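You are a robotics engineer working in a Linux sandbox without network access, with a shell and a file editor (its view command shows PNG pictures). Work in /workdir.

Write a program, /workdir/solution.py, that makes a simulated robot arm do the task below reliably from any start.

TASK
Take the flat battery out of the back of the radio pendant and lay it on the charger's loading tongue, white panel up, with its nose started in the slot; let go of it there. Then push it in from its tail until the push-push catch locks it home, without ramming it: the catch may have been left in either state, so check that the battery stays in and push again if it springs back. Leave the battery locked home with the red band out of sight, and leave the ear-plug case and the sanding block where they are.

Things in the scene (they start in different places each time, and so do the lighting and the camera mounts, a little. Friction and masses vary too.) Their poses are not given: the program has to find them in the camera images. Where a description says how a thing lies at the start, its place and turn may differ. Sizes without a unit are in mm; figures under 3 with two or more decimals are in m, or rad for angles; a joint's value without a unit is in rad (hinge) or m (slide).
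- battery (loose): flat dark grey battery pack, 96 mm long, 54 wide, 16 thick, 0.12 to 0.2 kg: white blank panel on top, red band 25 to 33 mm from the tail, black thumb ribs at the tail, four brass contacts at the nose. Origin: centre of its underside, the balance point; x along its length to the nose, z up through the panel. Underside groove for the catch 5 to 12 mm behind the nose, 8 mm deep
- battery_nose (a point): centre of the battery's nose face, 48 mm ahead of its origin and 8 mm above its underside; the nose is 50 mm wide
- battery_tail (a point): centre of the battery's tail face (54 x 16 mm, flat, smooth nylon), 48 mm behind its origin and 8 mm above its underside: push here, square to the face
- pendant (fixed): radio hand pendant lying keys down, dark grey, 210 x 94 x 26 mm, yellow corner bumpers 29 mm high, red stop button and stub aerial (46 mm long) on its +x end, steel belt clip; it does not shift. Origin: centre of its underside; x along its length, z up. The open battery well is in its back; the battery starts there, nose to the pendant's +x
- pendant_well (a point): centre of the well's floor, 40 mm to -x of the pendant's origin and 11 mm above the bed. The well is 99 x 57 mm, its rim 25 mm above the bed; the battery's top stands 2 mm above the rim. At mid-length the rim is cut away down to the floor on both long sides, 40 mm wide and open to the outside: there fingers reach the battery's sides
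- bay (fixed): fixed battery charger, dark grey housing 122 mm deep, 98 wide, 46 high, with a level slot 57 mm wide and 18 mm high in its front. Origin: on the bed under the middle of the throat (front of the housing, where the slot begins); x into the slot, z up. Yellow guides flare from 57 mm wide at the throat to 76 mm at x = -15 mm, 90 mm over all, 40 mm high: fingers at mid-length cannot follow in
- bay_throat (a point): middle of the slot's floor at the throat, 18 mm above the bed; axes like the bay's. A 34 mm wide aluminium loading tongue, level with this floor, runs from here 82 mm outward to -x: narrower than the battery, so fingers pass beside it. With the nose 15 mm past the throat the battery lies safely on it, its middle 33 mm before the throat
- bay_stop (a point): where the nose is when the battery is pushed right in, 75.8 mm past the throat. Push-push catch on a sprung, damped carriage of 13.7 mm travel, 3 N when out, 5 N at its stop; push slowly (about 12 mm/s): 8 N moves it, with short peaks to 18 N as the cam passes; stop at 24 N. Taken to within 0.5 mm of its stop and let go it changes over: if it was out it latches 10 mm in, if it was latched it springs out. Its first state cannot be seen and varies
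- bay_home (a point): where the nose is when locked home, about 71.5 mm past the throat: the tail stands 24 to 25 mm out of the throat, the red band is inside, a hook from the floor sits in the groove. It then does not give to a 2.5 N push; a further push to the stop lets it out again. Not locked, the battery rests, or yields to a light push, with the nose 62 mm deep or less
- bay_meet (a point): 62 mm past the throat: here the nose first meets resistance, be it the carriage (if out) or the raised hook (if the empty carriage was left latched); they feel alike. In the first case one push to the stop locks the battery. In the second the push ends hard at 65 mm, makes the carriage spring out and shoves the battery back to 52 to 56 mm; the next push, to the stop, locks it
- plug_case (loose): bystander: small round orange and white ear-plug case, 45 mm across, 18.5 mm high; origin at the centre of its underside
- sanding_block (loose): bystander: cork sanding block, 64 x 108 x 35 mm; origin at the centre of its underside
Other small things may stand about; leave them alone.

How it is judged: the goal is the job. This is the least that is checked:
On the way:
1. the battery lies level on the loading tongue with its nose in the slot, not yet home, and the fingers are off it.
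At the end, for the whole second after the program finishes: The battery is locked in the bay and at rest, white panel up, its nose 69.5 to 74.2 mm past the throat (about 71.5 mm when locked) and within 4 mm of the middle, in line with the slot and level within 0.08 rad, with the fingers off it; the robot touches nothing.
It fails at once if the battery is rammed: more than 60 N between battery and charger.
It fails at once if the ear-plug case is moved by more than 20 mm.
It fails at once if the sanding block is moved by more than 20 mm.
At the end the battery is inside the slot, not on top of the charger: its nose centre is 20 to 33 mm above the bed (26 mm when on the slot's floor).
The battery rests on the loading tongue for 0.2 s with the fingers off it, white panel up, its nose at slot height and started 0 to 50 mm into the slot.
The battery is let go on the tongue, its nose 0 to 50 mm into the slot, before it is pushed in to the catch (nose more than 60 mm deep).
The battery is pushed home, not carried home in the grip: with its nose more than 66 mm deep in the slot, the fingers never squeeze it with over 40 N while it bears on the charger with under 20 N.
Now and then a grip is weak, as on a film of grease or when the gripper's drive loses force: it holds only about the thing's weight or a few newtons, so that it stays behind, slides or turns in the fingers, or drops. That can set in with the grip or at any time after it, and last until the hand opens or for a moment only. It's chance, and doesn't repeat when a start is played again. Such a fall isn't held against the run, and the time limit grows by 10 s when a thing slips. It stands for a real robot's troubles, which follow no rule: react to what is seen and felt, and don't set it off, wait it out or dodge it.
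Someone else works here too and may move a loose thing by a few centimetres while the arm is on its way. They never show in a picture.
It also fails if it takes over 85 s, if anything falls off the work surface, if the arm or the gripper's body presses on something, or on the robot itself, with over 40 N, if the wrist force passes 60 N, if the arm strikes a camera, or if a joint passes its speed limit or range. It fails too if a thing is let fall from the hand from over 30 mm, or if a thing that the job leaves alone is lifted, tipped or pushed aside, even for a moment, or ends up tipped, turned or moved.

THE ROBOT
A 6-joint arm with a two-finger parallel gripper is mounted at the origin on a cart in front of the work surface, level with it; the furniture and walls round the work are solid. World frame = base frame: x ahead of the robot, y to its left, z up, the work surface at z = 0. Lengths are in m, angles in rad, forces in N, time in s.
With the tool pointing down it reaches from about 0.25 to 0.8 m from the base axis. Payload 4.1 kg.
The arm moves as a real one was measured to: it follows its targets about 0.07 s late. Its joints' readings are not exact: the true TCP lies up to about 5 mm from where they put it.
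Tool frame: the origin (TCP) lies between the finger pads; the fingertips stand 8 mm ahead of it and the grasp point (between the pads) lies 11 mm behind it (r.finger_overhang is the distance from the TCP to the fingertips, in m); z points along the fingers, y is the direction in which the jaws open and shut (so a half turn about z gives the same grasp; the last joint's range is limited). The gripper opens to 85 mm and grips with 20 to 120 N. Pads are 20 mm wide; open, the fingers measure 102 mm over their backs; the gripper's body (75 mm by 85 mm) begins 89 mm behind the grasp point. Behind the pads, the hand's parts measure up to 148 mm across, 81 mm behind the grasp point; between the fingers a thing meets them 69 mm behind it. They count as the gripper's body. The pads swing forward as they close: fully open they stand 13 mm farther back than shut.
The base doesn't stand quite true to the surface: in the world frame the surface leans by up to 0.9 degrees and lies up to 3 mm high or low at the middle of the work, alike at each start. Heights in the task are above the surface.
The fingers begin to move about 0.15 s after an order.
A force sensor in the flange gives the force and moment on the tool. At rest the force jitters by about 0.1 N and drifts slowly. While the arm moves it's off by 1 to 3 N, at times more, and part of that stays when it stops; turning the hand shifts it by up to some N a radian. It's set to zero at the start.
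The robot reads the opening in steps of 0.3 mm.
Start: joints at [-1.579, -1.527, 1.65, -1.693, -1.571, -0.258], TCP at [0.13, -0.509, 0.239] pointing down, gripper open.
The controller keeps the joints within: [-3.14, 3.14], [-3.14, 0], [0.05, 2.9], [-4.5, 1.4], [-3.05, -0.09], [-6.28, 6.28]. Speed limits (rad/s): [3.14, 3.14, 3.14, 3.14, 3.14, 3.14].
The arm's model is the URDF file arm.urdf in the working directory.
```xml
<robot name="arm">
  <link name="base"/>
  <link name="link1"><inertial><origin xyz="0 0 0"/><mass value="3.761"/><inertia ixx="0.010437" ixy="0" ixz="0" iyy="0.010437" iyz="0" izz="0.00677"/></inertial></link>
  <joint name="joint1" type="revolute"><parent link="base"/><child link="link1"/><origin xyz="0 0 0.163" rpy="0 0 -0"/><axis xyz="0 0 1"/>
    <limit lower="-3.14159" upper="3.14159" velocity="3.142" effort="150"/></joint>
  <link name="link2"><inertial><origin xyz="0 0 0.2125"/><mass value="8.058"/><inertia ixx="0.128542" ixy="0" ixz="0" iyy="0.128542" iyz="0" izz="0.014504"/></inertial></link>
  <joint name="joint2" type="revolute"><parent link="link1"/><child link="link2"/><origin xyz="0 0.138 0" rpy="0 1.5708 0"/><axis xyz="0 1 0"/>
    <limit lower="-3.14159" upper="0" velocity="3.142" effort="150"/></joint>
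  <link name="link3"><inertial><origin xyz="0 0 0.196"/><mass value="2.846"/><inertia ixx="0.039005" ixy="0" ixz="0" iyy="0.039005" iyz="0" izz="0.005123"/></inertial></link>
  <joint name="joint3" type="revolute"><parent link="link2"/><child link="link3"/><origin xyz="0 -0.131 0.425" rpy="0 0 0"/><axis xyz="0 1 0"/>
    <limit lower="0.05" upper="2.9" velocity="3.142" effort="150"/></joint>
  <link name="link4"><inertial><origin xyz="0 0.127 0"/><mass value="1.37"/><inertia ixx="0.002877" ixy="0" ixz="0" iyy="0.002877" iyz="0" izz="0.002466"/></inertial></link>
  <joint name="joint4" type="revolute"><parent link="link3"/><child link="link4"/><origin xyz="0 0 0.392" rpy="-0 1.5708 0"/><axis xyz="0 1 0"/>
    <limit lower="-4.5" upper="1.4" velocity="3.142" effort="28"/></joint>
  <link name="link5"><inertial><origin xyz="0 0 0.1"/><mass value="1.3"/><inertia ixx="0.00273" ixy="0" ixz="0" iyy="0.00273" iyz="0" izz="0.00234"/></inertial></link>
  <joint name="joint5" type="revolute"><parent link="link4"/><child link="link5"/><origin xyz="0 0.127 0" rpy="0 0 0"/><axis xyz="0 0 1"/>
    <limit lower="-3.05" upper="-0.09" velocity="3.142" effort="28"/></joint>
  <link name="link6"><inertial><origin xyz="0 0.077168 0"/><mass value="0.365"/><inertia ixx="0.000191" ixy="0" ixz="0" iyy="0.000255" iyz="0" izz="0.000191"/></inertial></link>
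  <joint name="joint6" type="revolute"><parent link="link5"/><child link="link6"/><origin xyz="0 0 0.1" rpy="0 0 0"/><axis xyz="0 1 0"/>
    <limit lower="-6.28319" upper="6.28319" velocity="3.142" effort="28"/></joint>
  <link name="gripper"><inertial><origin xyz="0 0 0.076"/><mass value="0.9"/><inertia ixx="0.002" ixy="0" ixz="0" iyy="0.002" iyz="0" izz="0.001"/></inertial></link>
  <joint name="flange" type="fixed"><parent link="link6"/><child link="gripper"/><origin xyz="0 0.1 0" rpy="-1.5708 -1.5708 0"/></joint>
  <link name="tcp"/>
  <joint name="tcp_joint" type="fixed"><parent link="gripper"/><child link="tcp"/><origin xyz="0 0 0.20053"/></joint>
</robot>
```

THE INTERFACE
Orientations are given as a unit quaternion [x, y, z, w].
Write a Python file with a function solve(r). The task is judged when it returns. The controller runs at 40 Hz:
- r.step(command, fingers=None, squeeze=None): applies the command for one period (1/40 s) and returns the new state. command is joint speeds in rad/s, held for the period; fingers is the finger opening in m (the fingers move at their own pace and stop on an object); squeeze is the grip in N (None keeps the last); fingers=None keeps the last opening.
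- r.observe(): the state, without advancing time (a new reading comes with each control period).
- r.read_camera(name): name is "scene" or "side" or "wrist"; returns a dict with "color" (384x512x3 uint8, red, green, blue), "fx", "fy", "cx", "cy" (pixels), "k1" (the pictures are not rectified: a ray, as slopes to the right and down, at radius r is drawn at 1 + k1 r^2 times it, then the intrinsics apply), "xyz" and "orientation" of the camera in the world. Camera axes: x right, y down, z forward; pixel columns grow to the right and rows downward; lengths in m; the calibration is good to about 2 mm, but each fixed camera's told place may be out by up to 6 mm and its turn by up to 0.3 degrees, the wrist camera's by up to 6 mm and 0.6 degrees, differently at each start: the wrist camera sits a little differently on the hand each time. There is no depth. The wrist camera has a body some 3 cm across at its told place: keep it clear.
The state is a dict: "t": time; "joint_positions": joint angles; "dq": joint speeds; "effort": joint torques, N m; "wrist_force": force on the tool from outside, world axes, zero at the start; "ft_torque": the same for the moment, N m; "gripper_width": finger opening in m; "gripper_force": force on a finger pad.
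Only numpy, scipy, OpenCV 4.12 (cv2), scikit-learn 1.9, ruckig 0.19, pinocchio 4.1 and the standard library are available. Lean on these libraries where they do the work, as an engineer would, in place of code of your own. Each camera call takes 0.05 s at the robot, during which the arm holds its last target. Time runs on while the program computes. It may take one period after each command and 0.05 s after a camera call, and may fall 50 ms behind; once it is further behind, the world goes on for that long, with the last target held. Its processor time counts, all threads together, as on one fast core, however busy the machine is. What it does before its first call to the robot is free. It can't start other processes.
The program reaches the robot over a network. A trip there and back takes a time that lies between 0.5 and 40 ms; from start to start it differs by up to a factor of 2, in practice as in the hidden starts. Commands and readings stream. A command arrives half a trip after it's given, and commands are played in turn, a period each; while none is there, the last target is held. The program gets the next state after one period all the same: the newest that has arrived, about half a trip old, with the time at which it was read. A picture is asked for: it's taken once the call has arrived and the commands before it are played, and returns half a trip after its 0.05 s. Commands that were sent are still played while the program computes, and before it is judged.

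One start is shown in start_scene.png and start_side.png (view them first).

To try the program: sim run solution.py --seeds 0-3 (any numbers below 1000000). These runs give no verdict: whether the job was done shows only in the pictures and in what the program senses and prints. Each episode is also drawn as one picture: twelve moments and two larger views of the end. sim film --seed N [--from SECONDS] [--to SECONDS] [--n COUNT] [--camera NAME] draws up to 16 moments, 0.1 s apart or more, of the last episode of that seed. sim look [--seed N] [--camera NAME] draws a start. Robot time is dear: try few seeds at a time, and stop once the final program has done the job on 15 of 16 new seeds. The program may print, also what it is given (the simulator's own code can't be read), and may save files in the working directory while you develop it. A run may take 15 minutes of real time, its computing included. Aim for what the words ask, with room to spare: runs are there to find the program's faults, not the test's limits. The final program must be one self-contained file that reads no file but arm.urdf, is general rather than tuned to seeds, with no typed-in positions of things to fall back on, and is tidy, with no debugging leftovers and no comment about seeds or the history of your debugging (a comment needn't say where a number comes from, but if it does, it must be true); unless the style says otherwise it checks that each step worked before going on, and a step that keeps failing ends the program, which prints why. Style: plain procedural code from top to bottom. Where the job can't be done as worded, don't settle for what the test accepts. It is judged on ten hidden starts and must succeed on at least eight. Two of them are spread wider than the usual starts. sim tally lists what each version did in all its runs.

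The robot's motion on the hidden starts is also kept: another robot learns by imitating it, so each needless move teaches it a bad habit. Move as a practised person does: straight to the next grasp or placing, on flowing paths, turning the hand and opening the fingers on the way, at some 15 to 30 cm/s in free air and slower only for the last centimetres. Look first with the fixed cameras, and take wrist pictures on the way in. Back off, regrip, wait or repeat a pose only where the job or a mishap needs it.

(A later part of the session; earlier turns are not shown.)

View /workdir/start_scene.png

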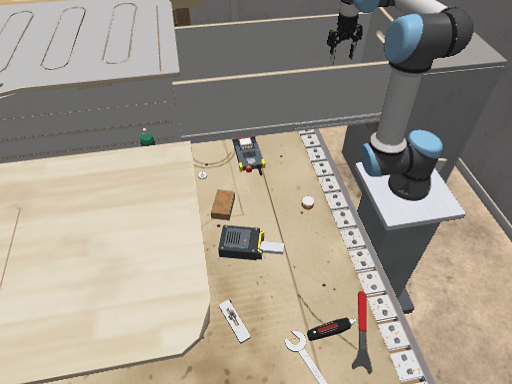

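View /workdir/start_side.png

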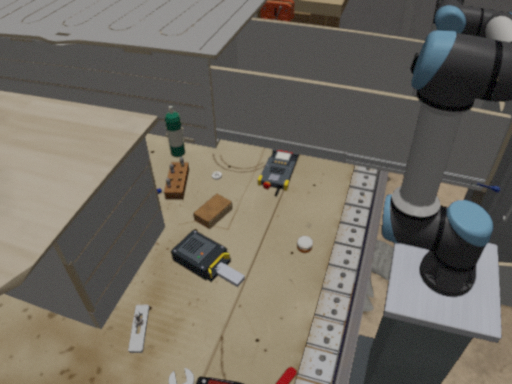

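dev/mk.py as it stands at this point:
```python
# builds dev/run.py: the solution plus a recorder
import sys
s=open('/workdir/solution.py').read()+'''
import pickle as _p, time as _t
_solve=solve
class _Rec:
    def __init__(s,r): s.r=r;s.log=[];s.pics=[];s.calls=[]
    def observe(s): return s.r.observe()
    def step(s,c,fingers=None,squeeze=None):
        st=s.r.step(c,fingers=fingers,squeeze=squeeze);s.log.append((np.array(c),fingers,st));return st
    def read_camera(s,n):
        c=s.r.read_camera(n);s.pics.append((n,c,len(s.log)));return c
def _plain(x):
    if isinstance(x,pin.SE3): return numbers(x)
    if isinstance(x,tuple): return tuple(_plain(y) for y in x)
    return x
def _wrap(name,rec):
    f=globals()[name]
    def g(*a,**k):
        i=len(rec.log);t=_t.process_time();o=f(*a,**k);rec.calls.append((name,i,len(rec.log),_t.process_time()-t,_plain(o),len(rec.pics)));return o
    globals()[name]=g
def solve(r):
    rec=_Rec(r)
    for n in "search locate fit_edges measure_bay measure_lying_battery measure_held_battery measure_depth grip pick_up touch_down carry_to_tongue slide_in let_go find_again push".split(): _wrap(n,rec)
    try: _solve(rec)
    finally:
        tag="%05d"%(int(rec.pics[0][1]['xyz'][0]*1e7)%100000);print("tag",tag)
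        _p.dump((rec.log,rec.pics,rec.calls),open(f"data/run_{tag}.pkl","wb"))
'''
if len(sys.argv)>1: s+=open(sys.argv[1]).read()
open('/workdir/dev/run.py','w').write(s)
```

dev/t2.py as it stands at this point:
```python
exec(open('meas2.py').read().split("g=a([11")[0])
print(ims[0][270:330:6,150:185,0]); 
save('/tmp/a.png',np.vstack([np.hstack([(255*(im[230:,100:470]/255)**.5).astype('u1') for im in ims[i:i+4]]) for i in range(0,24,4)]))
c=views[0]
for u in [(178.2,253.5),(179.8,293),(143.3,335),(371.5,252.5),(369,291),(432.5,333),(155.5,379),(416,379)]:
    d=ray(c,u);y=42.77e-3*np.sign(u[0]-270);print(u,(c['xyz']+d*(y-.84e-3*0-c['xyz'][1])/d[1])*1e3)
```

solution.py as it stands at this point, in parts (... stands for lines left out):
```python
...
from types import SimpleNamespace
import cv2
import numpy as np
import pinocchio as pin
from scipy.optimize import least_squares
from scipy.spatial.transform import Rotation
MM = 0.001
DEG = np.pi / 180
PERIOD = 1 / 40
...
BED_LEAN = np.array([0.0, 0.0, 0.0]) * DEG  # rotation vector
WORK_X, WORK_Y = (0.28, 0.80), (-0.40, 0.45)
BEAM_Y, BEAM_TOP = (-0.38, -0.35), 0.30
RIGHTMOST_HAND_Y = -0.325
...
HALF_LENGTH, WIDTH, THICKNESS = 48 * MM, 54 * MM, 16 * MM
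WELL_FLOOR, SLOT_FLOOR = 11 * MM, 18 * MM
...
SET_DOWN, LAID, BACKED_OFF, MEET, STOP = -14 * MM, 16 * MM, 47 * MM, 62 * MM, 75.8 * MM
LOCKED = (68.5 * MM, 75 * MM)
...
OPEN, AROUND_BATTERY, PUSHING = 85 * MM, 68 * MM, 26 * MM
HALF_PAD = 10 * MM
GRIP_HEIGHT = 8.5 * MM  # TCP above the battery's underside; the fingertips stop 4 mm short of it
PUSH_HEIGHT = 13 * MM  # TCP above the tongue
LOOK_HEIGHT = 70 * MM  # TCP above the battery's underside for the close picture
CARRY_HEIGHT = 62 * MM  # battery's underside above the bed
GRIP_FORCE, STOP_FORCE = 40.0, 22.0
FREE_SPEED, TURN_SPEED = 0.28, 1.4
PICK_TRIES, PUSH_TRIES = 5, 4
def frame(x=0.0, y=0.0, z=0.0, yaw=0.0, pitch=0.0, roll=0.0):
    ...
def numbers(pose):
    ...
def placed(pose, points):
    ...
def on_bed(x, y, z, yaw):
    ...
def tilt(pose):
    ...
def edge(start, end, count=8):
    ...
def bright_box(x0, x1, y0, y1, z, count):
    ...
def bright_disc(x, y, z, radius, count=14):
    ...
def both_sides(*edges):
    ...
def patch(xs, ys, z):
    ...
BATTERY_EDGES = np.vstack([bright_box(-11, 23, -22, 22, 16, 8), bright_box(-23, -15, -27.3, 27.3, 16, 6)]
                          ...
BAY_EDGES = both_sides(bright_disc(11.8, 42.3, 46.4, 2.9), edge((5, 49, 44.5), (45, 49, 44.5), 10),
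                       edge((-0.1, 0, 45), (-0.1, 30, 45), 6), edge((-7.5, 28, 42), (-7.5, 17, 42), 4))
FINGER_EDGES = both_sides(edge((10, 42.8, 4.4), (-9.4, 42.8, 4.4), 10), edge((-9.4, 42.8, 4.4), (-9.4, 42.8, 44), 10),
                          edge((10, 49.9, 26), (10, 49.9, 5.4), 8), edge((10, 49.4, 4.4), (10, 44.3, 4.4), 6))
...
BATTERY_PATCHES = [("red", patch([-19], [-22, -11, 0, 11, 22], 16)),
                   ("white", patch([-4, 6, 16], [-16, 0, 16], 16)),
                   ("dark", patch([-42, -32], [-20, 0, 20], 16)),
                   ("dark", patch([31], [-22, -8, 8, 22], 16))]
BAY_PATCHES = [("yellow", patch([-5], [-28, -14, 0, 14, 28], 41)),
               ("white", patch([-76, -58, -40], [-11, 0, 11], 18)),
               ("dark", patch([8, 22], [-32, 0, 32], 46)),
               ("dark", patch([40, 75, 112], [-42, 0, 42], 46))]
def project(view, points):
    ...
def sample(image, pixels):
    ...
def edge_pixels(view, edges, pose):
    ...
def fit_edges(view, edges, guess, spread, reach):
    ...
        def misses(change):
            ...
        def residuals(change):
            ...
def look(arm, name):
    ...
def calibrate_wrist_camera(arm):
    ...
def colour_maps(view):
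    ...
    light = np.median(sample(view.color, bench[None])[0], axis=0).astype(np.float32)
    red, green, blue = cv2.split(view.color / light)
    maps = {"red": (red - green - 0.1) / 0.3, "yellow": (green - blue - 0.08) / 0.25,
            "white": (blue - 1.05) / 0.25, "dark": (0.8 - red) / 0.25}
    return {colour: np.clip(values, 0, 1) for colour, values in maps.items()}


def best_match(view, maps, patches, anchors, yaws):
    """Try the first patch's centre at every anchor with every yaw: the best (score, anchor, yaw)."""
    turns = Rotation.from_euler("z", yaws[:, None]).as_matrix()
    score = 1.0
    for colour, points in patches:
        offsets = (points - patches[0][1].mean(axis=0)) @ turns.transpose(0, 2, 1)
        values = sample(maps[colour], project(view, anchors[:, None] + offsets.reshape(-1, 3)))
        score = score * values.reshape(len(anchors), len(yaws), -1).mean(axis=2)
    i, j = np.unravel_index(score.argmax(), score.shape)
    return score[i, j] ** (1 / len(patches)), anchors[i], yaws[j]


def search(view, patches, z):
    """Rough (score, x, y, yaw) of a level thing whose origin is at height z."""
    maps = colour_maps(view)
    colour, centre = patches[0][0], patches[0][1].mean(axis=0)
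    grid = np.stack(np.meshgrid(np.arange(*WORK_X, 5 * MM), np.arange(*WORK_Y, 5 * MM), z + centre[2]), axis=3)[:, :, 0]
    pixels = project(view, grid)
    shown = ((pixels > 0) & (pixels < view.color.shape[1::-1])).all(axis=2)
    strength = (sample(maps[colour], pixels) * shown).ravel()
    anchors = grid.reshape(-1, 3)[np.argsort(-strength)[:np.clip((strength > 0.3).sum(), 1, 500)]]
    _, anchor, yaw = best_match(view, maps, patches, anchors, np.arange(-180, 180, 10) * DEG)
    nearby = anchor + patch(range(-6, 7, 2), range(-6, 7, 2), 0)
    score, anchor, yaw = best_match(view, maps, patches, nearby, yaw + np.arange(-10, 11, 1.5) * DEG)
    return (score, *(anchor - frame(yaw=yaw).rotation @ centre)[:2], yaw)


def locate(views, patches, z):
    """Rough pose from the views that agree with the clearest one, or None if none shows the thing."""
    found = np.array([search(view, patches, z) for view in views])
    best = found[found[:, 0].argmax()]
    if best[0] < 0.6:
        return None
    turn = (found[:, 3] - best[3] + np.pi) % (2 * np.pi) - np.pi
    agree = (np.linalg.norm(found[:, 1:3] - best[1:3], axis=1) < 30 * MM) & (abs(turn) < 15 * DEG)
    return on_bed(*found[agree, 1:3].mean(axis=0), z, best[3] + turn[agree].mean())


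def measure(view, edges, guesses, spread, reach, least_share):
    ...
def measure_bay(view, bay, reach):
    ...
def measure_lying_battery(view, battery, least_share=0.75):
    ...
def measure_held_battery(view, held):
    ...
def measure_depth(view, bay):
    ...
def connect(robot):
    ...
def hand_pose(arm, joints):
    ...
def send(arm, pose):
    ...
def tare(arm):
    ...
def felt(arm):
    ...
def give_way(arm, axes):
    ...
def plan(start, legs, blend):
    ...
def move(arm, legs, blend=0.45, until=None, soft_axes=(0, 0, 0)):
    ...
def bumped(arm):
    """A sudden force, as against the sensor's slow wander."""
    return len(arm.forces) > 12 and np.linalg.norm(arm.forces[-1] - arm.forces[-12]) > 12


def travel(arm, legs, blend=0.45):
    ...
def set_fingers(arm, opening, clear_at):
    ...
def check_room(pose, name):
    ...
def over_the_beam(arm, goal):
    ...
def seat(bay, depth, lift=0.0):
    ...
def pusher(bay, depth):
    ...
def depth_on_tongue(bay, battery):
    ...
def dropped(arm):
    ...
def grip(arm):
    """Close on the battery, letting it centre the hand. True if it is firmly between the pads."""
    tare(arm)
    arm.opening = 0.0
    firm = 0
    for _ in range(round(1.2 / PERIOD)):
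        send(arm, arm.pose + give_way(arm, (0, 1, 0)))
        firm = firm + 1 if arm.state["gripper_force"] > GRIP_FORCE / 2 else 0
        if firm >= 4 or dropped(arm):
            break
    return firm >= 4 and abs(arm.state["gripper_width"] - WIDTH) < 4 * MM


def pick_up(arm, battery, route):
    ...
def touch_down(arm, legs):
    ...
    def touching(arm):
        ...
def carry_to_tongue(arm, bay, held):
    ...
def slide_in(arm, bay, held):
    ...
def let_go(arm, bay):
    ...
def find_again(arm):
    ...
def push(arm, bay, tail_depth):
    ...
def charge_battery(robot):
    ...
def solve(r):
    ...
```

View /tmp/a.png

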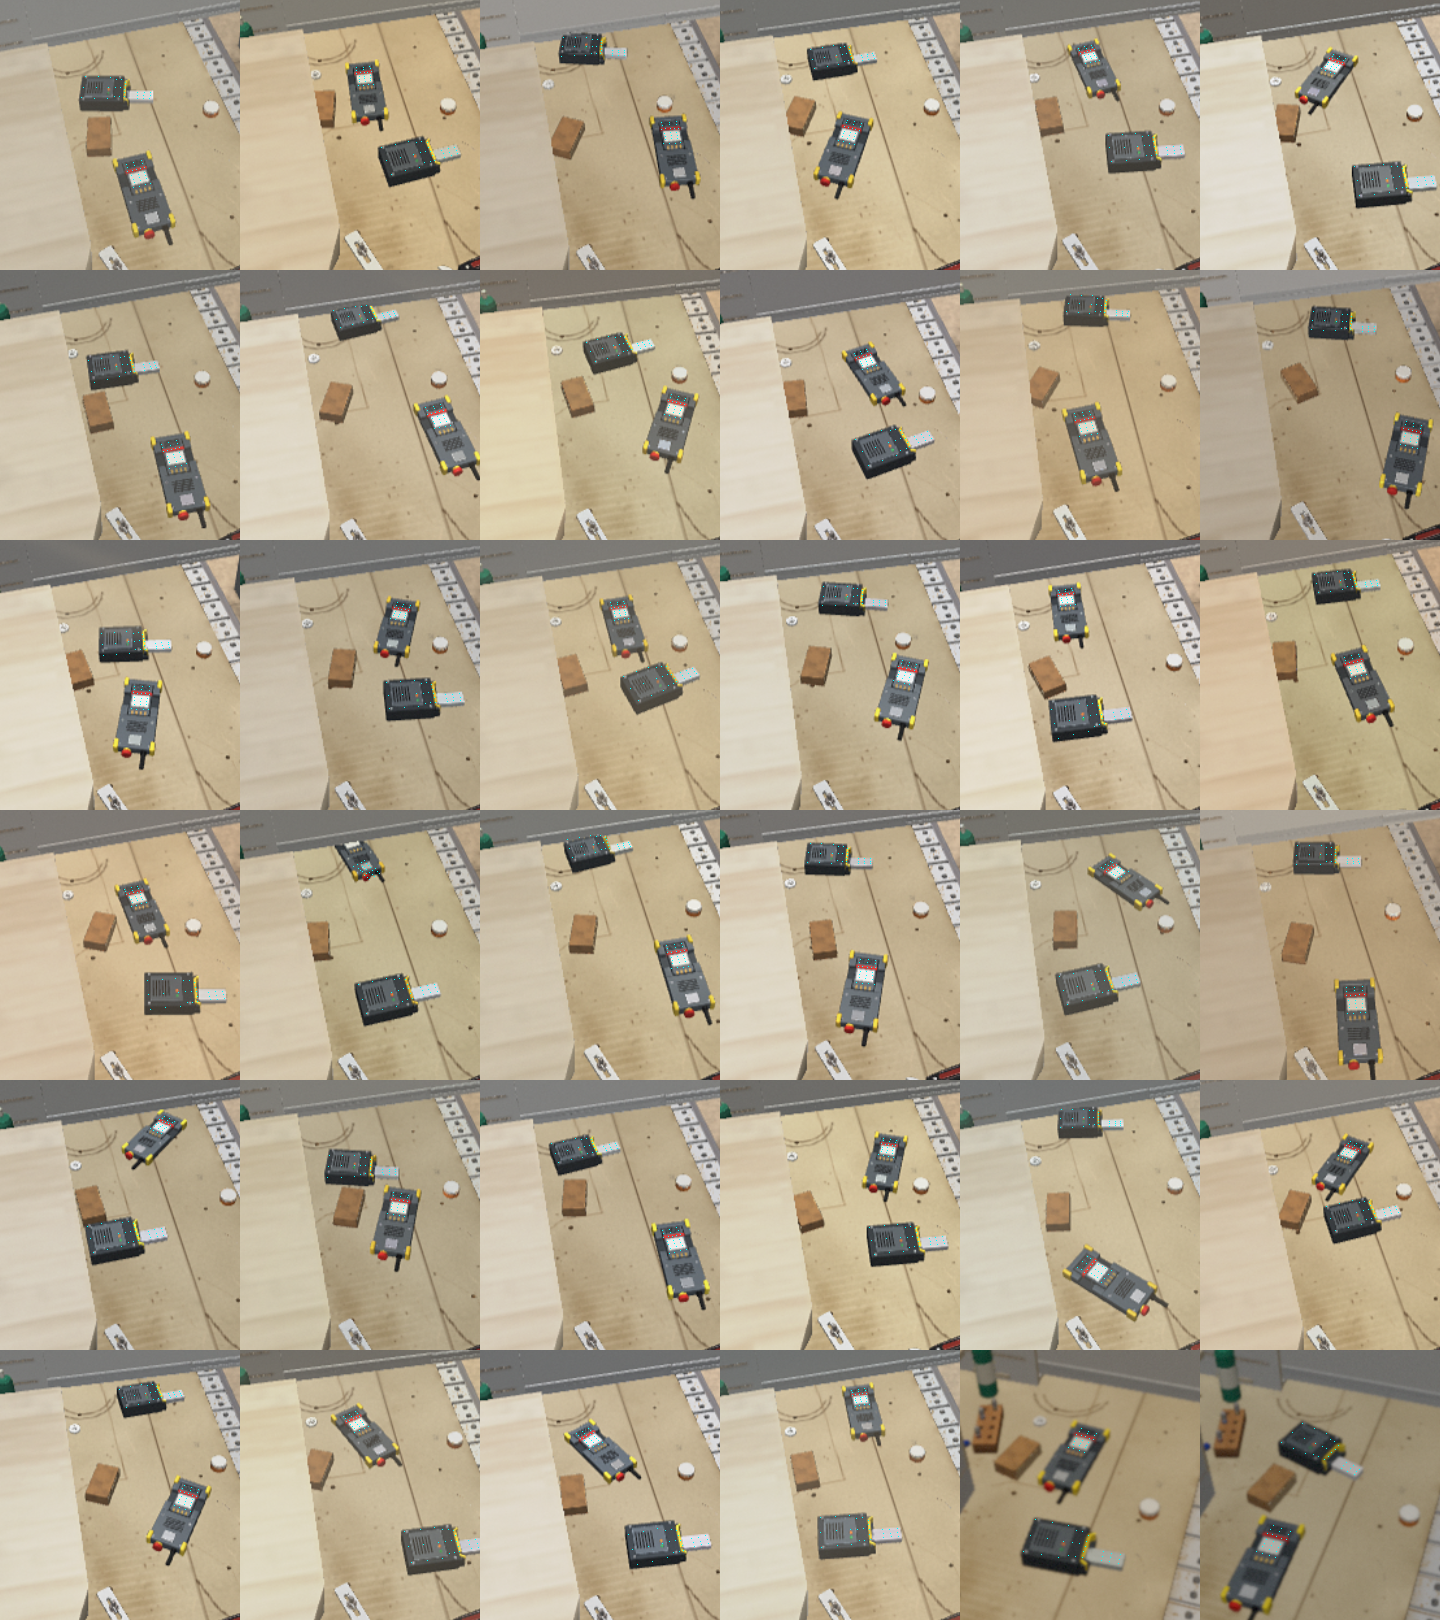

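```bash
cd /workdir; python3 - <<'E'
s=open('solution.py').read()
s=s.replace('''def best_match(view, maps, patches, anchors, yaws):
    """Try the first patch's centre at every anchor with every yaw: the best (score, anchor, yaw)."""''','''def match(view, maps, patches, anchors, yaws):
    """Scores from 0 to 1 for the first patch's centre at every anchor, with every yaw."""''')
s=s.replace('''    i, j = np.unravel_index(score.argmax(), score.shape)
    return score[i, j] ** (1 / len(patches)), anchors[i], yaws[j]
''','''    return score ** (1 / len(patches))
''')
a=s.index("    _, anchor, yaw = best_match");b=s.index("def locate")
s=s[:a]+'''    yaws = np.arange(-180, 180, 10) * DEG
    scores = match(view, maps, patches, anchors, yaws)
    i, j = np.unravel_index(scores.argmax(), scores.shape)

    anchors, yaws = anchors[i] + patch(range(-8, 9, 2), range(-8, 9, 2), 0), yaws[j] + np.arange(-16, 17, 2) * DEG
    scores = match(view, maps, patches, anchors, yaws)
    weights = np.exp((scores - scores.max()) / 0.03)
    anchor = np.average(anchors, axis=0, weights=weights.sum(axis=1))
    yaw = np.average(yaws, weights=weights.sum(axis=0))
    return (scores.max(), *(anchor - frame(yaw=yaw).rotation @ centre)[:2], yaw)


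'''+s[b:]
s=s.replace("best[0] < 0.6:","best[0] < 0.72:")
open('solution.py','w').write(s)
E
cat > dev/show.py <<'E'
import sys,pickle,os;sys.path.insert(0,'/workdir');os.chdir('/workdir')
from solution import *
np.set_printoptions(precision=2,suppress=True,linewidth=170)
model=pin.buildModelFromUrdf('arm.urdf');A=SimpleNamespace(model=model,data=model.createData(),tcp=model.getFrameId('tcp'))
U=np.array([MM,MM,MM,DEG,DEG,DEG])
def load(tag): return pickle.load(open(f'data/run_{tag}.pkl','rb'))
def fmt(o):
    if isinstance(o,tuple): return [fmt(x) for x in o]
    if isinstance(o,np.ndarray) and o.shape==(6,): return o/U
    return round(float(o),4) if isinstance(o,float) else o
def trace(log,i0,i1,k=1,ref=None):
    h0=ref or hand_pose(A,log[i0][2]['joint_positions']);f0=log[i0][2]['wrist_force']
    for i in range(i0,min(i1,len(log)),k):
        s=log[i][2];h=hand_pose(A,s['joint_positions'])
        print(i,round(s['t'],2),(h0.inverse()*h).translation/MM,(s['wrist_force']-f0)@h.rotation,round(s['gripper_width']/MM,1),round(s['gripper_force'],1))
if __name__=='__main__':
    log,pics,calls=load(sys.argv[1])
    if len(sys.argv)==2:
        for n,i,j,t,o,_ in calls: print(n,i,j,f'{t*1e3:.0f}ms',fmt(o))
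        ims=[c['color'][...,::-1] for n,c,i in pics if n=='wrist'][1:];ims+=[ims[0]*0]*(-len(ims)%3)
        cv2.imwrite('/tmp/a.png',np.vstack([np.hstack(ims[i:i+3]) for i in range(0,len(ims),3)]))
    else: trace(log,*map(int,sys.argv[2:]))
E
python3 dev/mk.py; sim run dev/run.py --seeds 0-1
```

```text
seed 0: ran (6.97 s, 0.07 s of it while the program computed)
  peaks (forces smoothed over 0.04 s; joint_speed as a share of its limit): {'wrist_N': 9.96, 'joint_speed': 0.2}
  printed:
    Stopped: the battery caught on something on its way.
    tag 96905
seed 1: ran (6.32 s, 0.09 s of it while the program computed)
  peaks (forces smoothed over 0.04 s; joint_speed as a share of its limit): {'wrist_N': 9.66, 'joint_speed': 0.25}
  printed:
    Stopped: the battery caught on something on its way.
    tag 58648
seed 0 drawn, picture: /workdir/pics/film_6_0.png
seed 1 drawn, picture: /workdir/pics/film_6_1.png
2 run
```

```bash
cd /workdir; python3 dev/show.py 96905; python3 dev/show.py 96905 205 300;python3 dev/show.py 58648 195 300
```

```text
fit_edges 0 0 28ms [array([ 127.93, -505.12,  241.37,  -75.41,    0.02,    0.08]), 1.0]
search 0 0 104ms [np.float32(0.9699685), 0.5822, -0.1008, -0.2731]
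search 0 0 128ms [np.float32(0.98336846), 0.5862, -0.0892, -0.2295]
locate 0 0 232ms [584.19 -95.01   0.   -14.4    0.     0.  ]
search 0 0 36ms [np.float32(1.0), 0.6137, 0.1815, 1.5997]
search 0 0 32ms [np.float32(1.0), 0.6155, 0.1882, 1.5789]
locate 0 0 68ms [614.57 184.85  11.    91.06  -0.     0.  ]
fit_edges 155 155 44ms [array([624.7 , 183.36,  11.79,  91.82,   0.49,  -0.1 ]), 1.0]
measure_lying_battery 155 155 44ms [624.7  183.36  11.79  91.82  -0.     0.  ]
grip 194 208 14ms True
pick_up 0 208 312ms [ 0.   0.  -8.5  0.  -0.   0. ]
205 5.42 [0. 0. 0.] [0. 0. 0.] 51.0 43.9
206 5.44 [-0.    0.03 -0.04] [-0.25  0.22  0.55] 51.0 43.8
207 5.47 [ 0.    0.03 -0.04] [-0.23  0.11 -0.02] 51.0 43.8
208 5.49 [ 0.    0.03 -0.04] [-0.37 -0.1  -0.03] 51.0 43.8
209 5.52 [ 0.    0.03 -0.03] [-0.38  0.21 -0.18] 51.0 43.8
210 5.54 [-0.01  0.03 -0.03] [-0.41 -0.15 -0.79] 51.0 43.8
211 5.57 [ 0.    0.03 -0.02] [-0.34 -0.4  -1.51] 51.0 43.7
212 5.59 [-0.    0.04  0.01] [-0.09 -0.76 -3.48] 51.0 43.5
213 5.62 [-0.02  0.14  0.04] [-0.14 -0.34 -5.25] 51.0 43.3
214 5.64 [-0.03  0.29  0.11] [-0.31  0.41 -8.26] 51.0 43.1
215 5.67 [-0.04  0.47  0.25] [-0.36 -0.18 -8.14] 51.0 43.1
Traceback (most recent call last):
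  File "/workdir/dev/show.py", line 22, in <module>
    else: trace(log,*map(int,sys.argv[2:]))
          ~~~~~^^^^^^^^^^^^^^^^^^^^^^^^^^^^
  File "/workdir/dev/show.py", line 12, in trace
    h0=ref or hand_pose(A,log[i0][2]['joint_positions']);f0=log[i0][2]['wrist_force']
                          ~~~^^^^
IndexError: list index out of range
```

```bash
cd /workdir; python3 dev/show.py 96905 176 300;python3 dev/show.py 58648; python3 dev/show.py 58648 160 300
```

View /workdir/pics/film_6_0.png

```text
176 4.69 [0. 0. 0.] [0. 0. 0.] 68.1 0.0
177 4.72 [-0.01 -0.12 -1.88] [ 0.28 -0.14 -0.08] 68.1 0.0
178 4.74 [-0.01 -0.19 -3.68] [-0.01 -0.3  -0.24] 68.1 0.0
179 4.77 [-0.   -0.22 -5.43] [-0.21  0.49 -0.18] 68.1 0.0
180 4.79 [-0.   -0.25 -7.17] [ 0.53  0.28 -0.6 ] 68.1 0.0
181 4.82 [-0.   -0.25 -8.9 ] [ 0.42 -0.37 -0.51] 68.1 0.0
182 4.84 [  0.01  -0.26 -10.62] [ 0.49 -0.14 -0.02] 68.1 0.0
183 4.87 [  0.    -0.26 -12.32] [ 0.09 -0.2  -0.17] 68.1 0.0
184 4.89 [  0.    -0.25 -13.96] [ 0.75 -0.39 -0.27] 68.1 0.0
185 4.92 [  0.01  -0.24 -15.5 ] [ 0.78 -0.74 -0.24] 68.1 0.0
186 4.94 [  0.01  -0.28 -16.86] [ 0.92 -0.48 -0.22] 68.1 0.0
187 4.97 [  0.    -0.22 -18.12] [ 0.51 -0.18 -0.37] 68.1 0.0
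188 4.99 [  0.    -0.18 -19.17] [ 0.41 -0.63 -0.48] 68.1 0.0
189 5.02 [ -0.    -0.15 -19.99] [ 0.36 -0.18 -0.8 ] 68.1 0.0
190 5.04 [ -0.    -0.14 -20.57] [ 0.19 -0.17 -0.47] 68.1 0.0
191 5.07 [ -0.    -0.15 -20.97] [ 0.25 -0.38 -0.71] 68.1 0.0
192 5.09 [  0.    -0.15 -21.21] [ 0.59 -0.19 -0.47] 68.1 0.0
193 5.12 [  0.    -0.18 -21.32] [ 0.48  0.04 -0.22] 68.1 0.0
194 5.14 [  0.    -0.2  -21.36] [ 0.4   0.02 -0.44] 68.1 0.0
195 5.17 [  0.01  -0.23 -21.35] [ 0.02  0.11 -0.09] 68.1 0.0
196 5.19 [  0.01  -0.24 -21.34] [ 0.22 -0.01  0.03] 68.1 0.0
197 5.22 [  0.01  -0.25 -21.33] [ 0.25 -0.07  0.23] 68.1 0.0
198 5.24 [  0.01  -0.26 -21.31] [0.35 0.02 0.08] 68.1 0.0
199 5.27 [  0.02  -0.27 -21.29] [ 0.25 -0.17  0.13] 68.1 0.0
200 5.29 [  0.01  -0.27 -21.29] [ 0.36 -0.02  0.05] 65.5 0.0
201 5.32 [  0.02  -0.28 -21.28] [ 0.33  0.03 -0.15] 62.2 0.0
202 5.34 [  0.01  -0.28 -21.28] [ 0.31 -0.12 -0.04] 58.2 0.0
203 5.37 [  0.01  -0.27 -21.27] [ 0.4  -0.35 -0.07] 54.6 0.0
204 5.39 [  0.02  -0.42 -21.01] [ 0.31  3.48 15.81] 51.3 39.0
205 5.42 [  0.06  -0.7  -20.63] [ 0.66 -0.35  5.94] 51.0 43.9
206 5.44 [  0.06  -0.67 -20.67] [ 0.41 -0.13  6.49] 51.0 43.8
207 5.47 [  0.06  -0.68 -20.66] [ 0.44 -0.24  5.92] 51.0 43.8
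208 5.49 [  0.06  -0.67 -20.67] [ 0.29 -0.45  5.91] 51.0 43.8
209 5.52 [  0.06  -0.67 -20.66] [ 0.28 -0.13  5.76] 51.0 43.8
210 5.54 [  0.05  -0.68 -20.66] [ 0.25 -0.5   5.15] 51.0 43.8
211 5.57 [  0.06  -0.67 -20.64] [ 0.32 -0.75  4.43] 51.0 43.7
212 5.59 [  0.06  -0.66 -20.61] [ 0.57 -1.11  2.46] 51.0 43.5
213 5.62 [  0.04  -0.56 -20.58] [ 0.52 -0.68  0.69] 51.0 43.3
214 5.64 [  0.03  -0.42 -20.52] [ 0.36  0.07 -2.32] 51.0 43.1
215 5.67 [  0.01  -0.23 -20.38] [ 0.3  -0.52 -2.2 ] 51.0 43.1
fit_edges 0 0 28ms [array([ 133.7 , -504.63,  240.34,  -75.44,   -0.01,   -0.01]), 0.9706]
search 0 0 108ms [np.float32(0.9643925), 0.5142, 0.1875, 0.1237]
search 0 0 208ms [np.float32(0.9969195), 0.5087, 0.1785, 0.1175]
locate 0 0 316ms [511.49 182.98   0.     6.91  -0.     0.  ]
search 0 0 40ms [np.float32(0.9984519), 0.62, -0.1243, 1.5084]
search 0 0 28ms [np.float32(0.9951395), 0.6137, -0.1348, 1.4782]
locate 0 0 68ms [ 616.83 -129.55   11.     85.56   -0.      0.  ]
fit_edges 129 129 32ms [array([ 619.07, -128.69,   14.08,   85.95,    0.65,   -0.5 ]), 1.0]
measure_lying_battery 129 129 32ms [ 619.07 -128.69   14.08   85.95   -0.      0.  ]
grip 167 181 14ms True
pick_up 0 181 262ms [ 0.   0.  -8.5  0.  -0.   0. ]
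160 4.33 [0. 0. 0.] [0. 0. 0.] 68.1 0.0
161 4.35 [ 0.02  0.04 -1.05] [0.16 0.12 0.12] 68.1 0.0
162 4.38 [ 0.03  0.07 -1.87] [ 0.01 -0.25  0.21] 68.1 0.0
163 4.4 [ 0.03  0.08 -2.46] [-0.04  0.01  0.27] 68.1 0.0
164 4.42 [ 0.03  0.08 -2.86] [-0.7  -0.12  0.2 ] 68.1 0.0
165 4.45 [ 0.03  0.07 -3.09] [-0.44  0.01  0.05] 68.1 0.0
166 4.47 [ 0.02  0.05 -3.2 ] [-0.43 -0.13  0.17] 68.1 0.0
167 4.5 [ 0.01  0.03 -3.24] [-0.27 -0.31  0.5 ] 68.1 0.0
168 4.53 [ 0.    0.01 -3.24] [-0.24 -0.46  0.11] 68.1 0.0
169 4.55 [ 0.01 -0.01 -3.23] [-0.28 -0.24  0.19] 68.1 0.0
170 4.58 [-0.01 -0.02 -3.21] [-0.31 -0.51  0.25] 68.1 0.0
171 4.6 [-0.01 -0.04 -3.18] [-0.35 -0.37  0.09] 68.1 0.0
172 4.62 [-0.01 -0.04 -3.18] [-0.42 -0.23  0.22] 68.1 0.0
173 4.65 [-0.02 -0.05 -3.16] [-0.61 -0.19  0.27] 65.5 0.0
174 4.67 [-0.01 -0.05 -3.16] [-0.52 -0.06 -0.02] 62.2 0.0
175 4.7 [-0.01 -0.04 -3.17] [-0.47  0.05  0.05] 58.2 0.0
176 4.72 [-0.01 -0.05 -3.16] [-0.11  0.32  2.47] 54.6 1.1
177 4.75 [-0.08 -0.24 -2.88] [ 0.64  2.81 18.42] 51.3 38.9
178 4.78 [-0.14 -0.5  -2.51] [ 0.44 -0.55  7.64] 51.0 43.8
179 4.8 [-0.14 -0.47 -2.55] [ 0.33 -0.9   7.59] 51.0 43.7
180 4.83 [-0.14 -0.48 -2.54] [ 0.3  -0.71  7.02] 51.0 43.7
181 4.85 [-0.13 -0.48 -2.54] [ 0.26 -0.79  6.92] 51.0 43.7
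182 4.88 [-0.14 -0.48 -2.54] [ 0.28 -0.7   6.98] 51.0 43.7
183 4.9 [-0.14 -0.48 -2.53] [ 0.08 -0.69  6.71] 51.0 43.7
184 4.92 [-0.13 -0.48 -2.52] [-0.01 -1.13  5.45] 51.0 43.6
185 4.95 [-0.12 -0.43 -2.52] [-0.5  -1.28  3.18] 51.0 43.4
186 4.97 [-0.1  -0.33 -2.48] [-0.43 -0.67  1.57] 51.0 43.2
187 5.0 [-0.06 -0.2  -2.41] [-0.53  0.07 -1.14] 51.3 39.4
188 5.03 [-0.   -0.02 -2.26] [-0.12 -0.11 -0.46] 53.6 6.4
```

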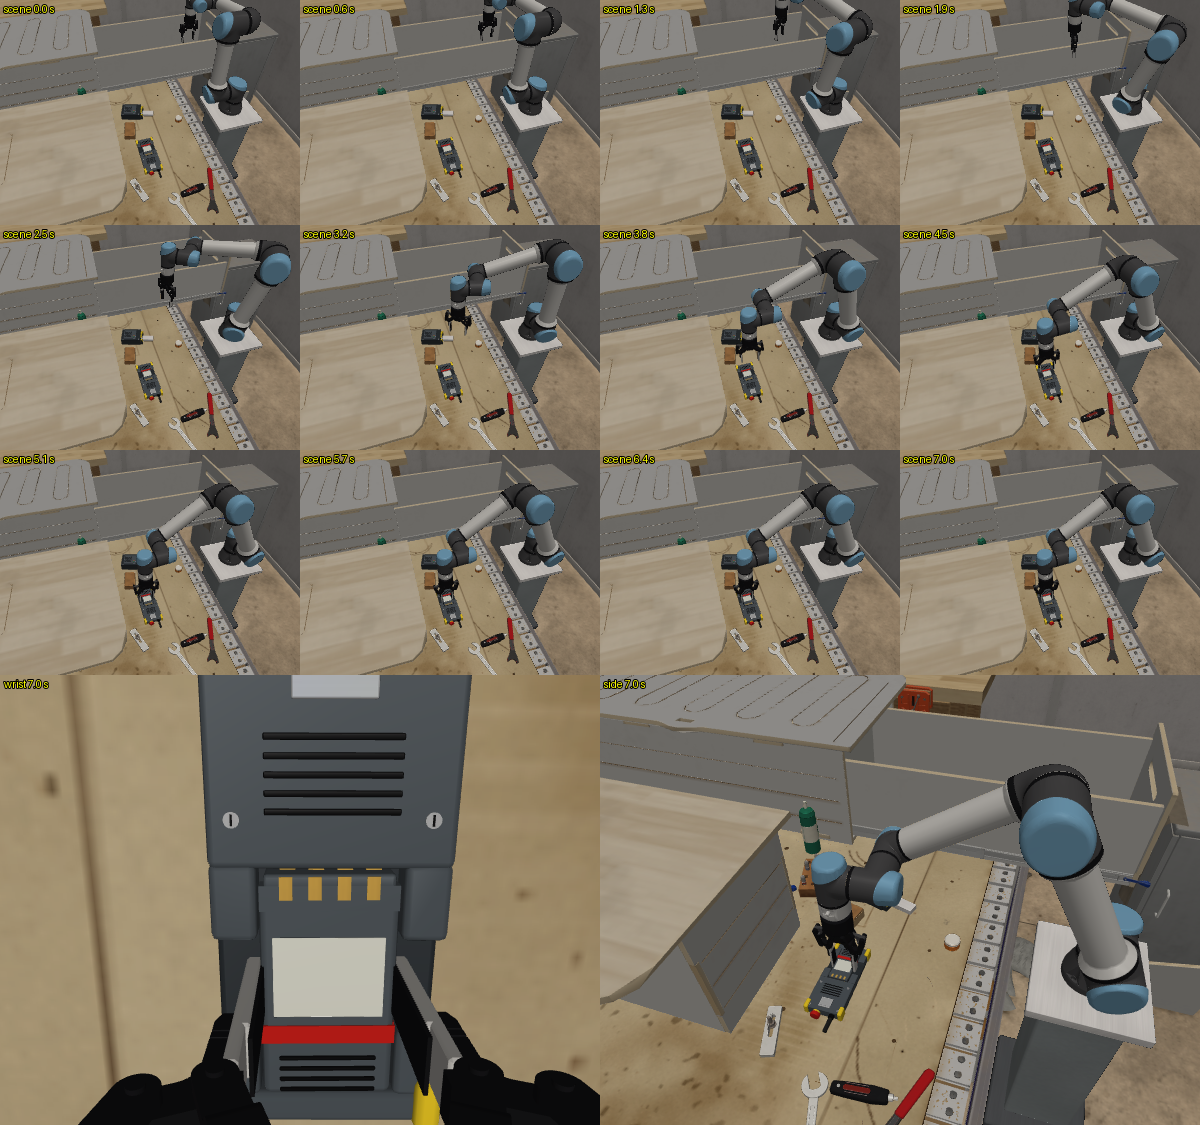

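```bash
cd /workdir; python3 - <<'E'
s=open('solution.py').read()
s=s.replace("return len(arm.forces) > 12 and np.linalg.norm(arm.forces[-1] - arm.forces[-12]) > 12","return np.linalg.norm(arm.forces[-1] - np.median(arm.forces[-20:], axis=0)) > 14")
s=s.replace('abs(arm.state["gripper_width"] - WIDTH) < 4 * MM','-6 * MM < arm.state["gripper_width"] - WIDTH < 2 * MM')
open('solution.py','w').write(s)
E
python3 dev/mk.py; sim run dev/run.py --seeds 0-1; python3 dev/show.py 58648;  python3 dev/show.py 96905
```

```text
seed 0: ran (17.06 s)
  peaks (forces smoothed over 0.04 s; joint_speed as a share of its limit): {'wrist_N': 23.05, 'joint_speed': 0.34}
  printed:
    Battery laid on the tongue, nose 15.7 mm in.
    Battery locked home, nose 71.9 mm in.
    tag 96905
seed 1: ran (16.28 s, 0.07 s of it while the program computed)
  peaks (forces smoothed over 0.04 s; joint_speed as a share of its limit): {'wrist_N': 23.23, 'joint_speed': 0.51}
  printed:
    Battery laid on the tongue, nose 15.7 mm in.
    Battery locked home, nose 71.7 mm in.
    tag 58648
seed 0 drawn, picture: /workdir/pics/film_8_0.png
seed 1 drawn, picture: /workdir/pics/film_8_1.png
2 run
fit_edges 0 0 36ms [array([ 133.7 , -504.63,  240.34,  -75.44,   -0.01,   -0.01]), 0.9706]
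search 0 0 100ms [np.float32(0.9643925), 0.5142, 0.1875, 0.1237]
search 0 0 120ms [np.float32(0.9969195), 0.5087, 0.1785, 0.1175]
locate 0 0 220ms [511.49 182.98   0.     6.91  -0.     0.  ]
search 0 0 28ms [np.float32(0.9984519), 0.62, -0.1243, 1.5084]
search 0 0 32ms [np.float32(0.9951395), 0.6137, -0.1348, 1.4782]
locate 0 0 60ms [ 616.83 -129.55   11.     85.56   -0.      0.  ]
fit_edges 129 129 92ms [array([ 619.06, -128.68,   14.09,   85.96,    0.65,   -0.49]), 1.0]
measure_lying_battery 129 129 92ms [ 619.06 -128.68   14.09   85.96   -0.      0.  ]
grip 167 181 18ms True
pick_up 0 181 399ms [ 0.   0.  -8.5  0.  -0.   0. ]
fit_edges 263 263 44ms [array([511.49, 180.17,   0.07,   4.6 ,  -0.  ,   0.  ]), 1.0]
measure_bay 263 263 44ms [511.49 180.17   0.07   4.6   -0.     0.  ]
fit_edges 263 263 24ms [array([446.19, 174.86,  61.14,   7.06,   0.77,   0.01]), 0.9205]
measure_held_battery 263 263 24ms [ 0.21 -0.03 -9.29 -0.02  0.    0.  ]
touch_down 263 299 59ms 0.0288
carry_to_tongue 181 299 266ms [array([511.49, 180.17,   1.51,   4.6 ,  -0.  ,   0.  ]), array([ 0.21, -0.03, -9.29, -0.02,  0.  ,  0.  ])]
slide_in 299 351 67ms None
fit_edges 388 388 36ms [array([479.26, 178.36,  19.05,   4.43,   0.74,   0.29]), 0.7778]
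measure_lying_battery 388 388 36ms [479.26 178.36  19.05   4.43  -0.     0.  ]
let_go 351 388 102ms 0.0157
push 401 556 191ms None
fit_edges 556 556 12ms [array([511.24, 179.94,  -0.16,   4.61,   0.  ,   0.  ]), 1.0]
measure_bay 556 556 12ms [511.24 179.94  -0.16   4.61   0.     0.  ]
measure_depth 556 556 0ms 0.0717
fit_edges 0 0 19ms [array([ 127.93, -505.12,  241.37,  -75.41,    0.02,    0.08]), 1.0]
search 0 0 36ms [np.float32(0.9699685), 0.5822, -0.1008, -0.2731]
search 0 0 60ms [np.float32(0.98336846), 0.5862, -0.0892, -0.2295]
locate 0 0 96ms [584.19 -95.01   0.   -14.4    0.     0.  ]
search 0 0 24ms [np.float32(1.0), 0.6137, 0.1815, 1.5997]
search 0 0 24ms [np.float32(1.0), 0.6155, 0.1882, 1.5789]
locate 0 0 48ms [614.57 184.85  11.    91.06  -0.     0.  ]
fit_edges 155 155 76ms [array([624.7 , 183.35,  11.77,  91.82,   0.49,  -0.1 ]), 1.0]
measure_lying_battery 155 155 76ms [624.7  183.35  11.77  91.82  -0.     0.  ]
grip 194 208 24ms True
pick_up 0 208 450ms [ 0.   0.  -8.5  0.  -0.   0. ]
fit_edges 294 294 32ms [array([ 593.73, -103.24,    1.61,  -15.93,    0.  ,    0.  ]), 1.0]
measure_bay 294 294 32ms [ 593.73 -103.24    1.61  -15.93    0.      0.  ]
fit_edges 294 294 20ms [array([519.95, -78.53,  60.96, -14.32,   0.5 ,   0.  ]), 0.8977]
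measure_held_battery 294 294 20ms [-0.25 -0.04 -9.42  0.01 -0.    0.  ]
touch_down 294 335 67ms 0.0297
carry_to_tongue 208 335 256ms [array([ 593.73, -103.24,    2.3 ,  -15.93,    0.  ,    0.  ]), array([-0.25, -0.04, -9.42,  0.01, -0.  ,  0.  ])]
slide_in 335 387 75ms None
fit_edges 424 424 48ms [array([562.84, -93.91,  20.45, -16.08,   0.92,  -0.05]), 0.7333]
measure_lying_battery 424 424 48ms [562.84 -93.91  20.45 -16.08   0.     0.  ]
let_go 387 424 106ms 0.0157
push 437 590 195ms None
fit_edges 590 590 24ms [array([ 593.26, -103.52,    1.43,  -15.94,    0.  ,    0.  ]), 0.9706]
measure_bay 590 590 24ms [ 593.26 -103.52    1.43  -15.94    0.      0.  ]
measure_depth 590 590 0ms 0.0719
```

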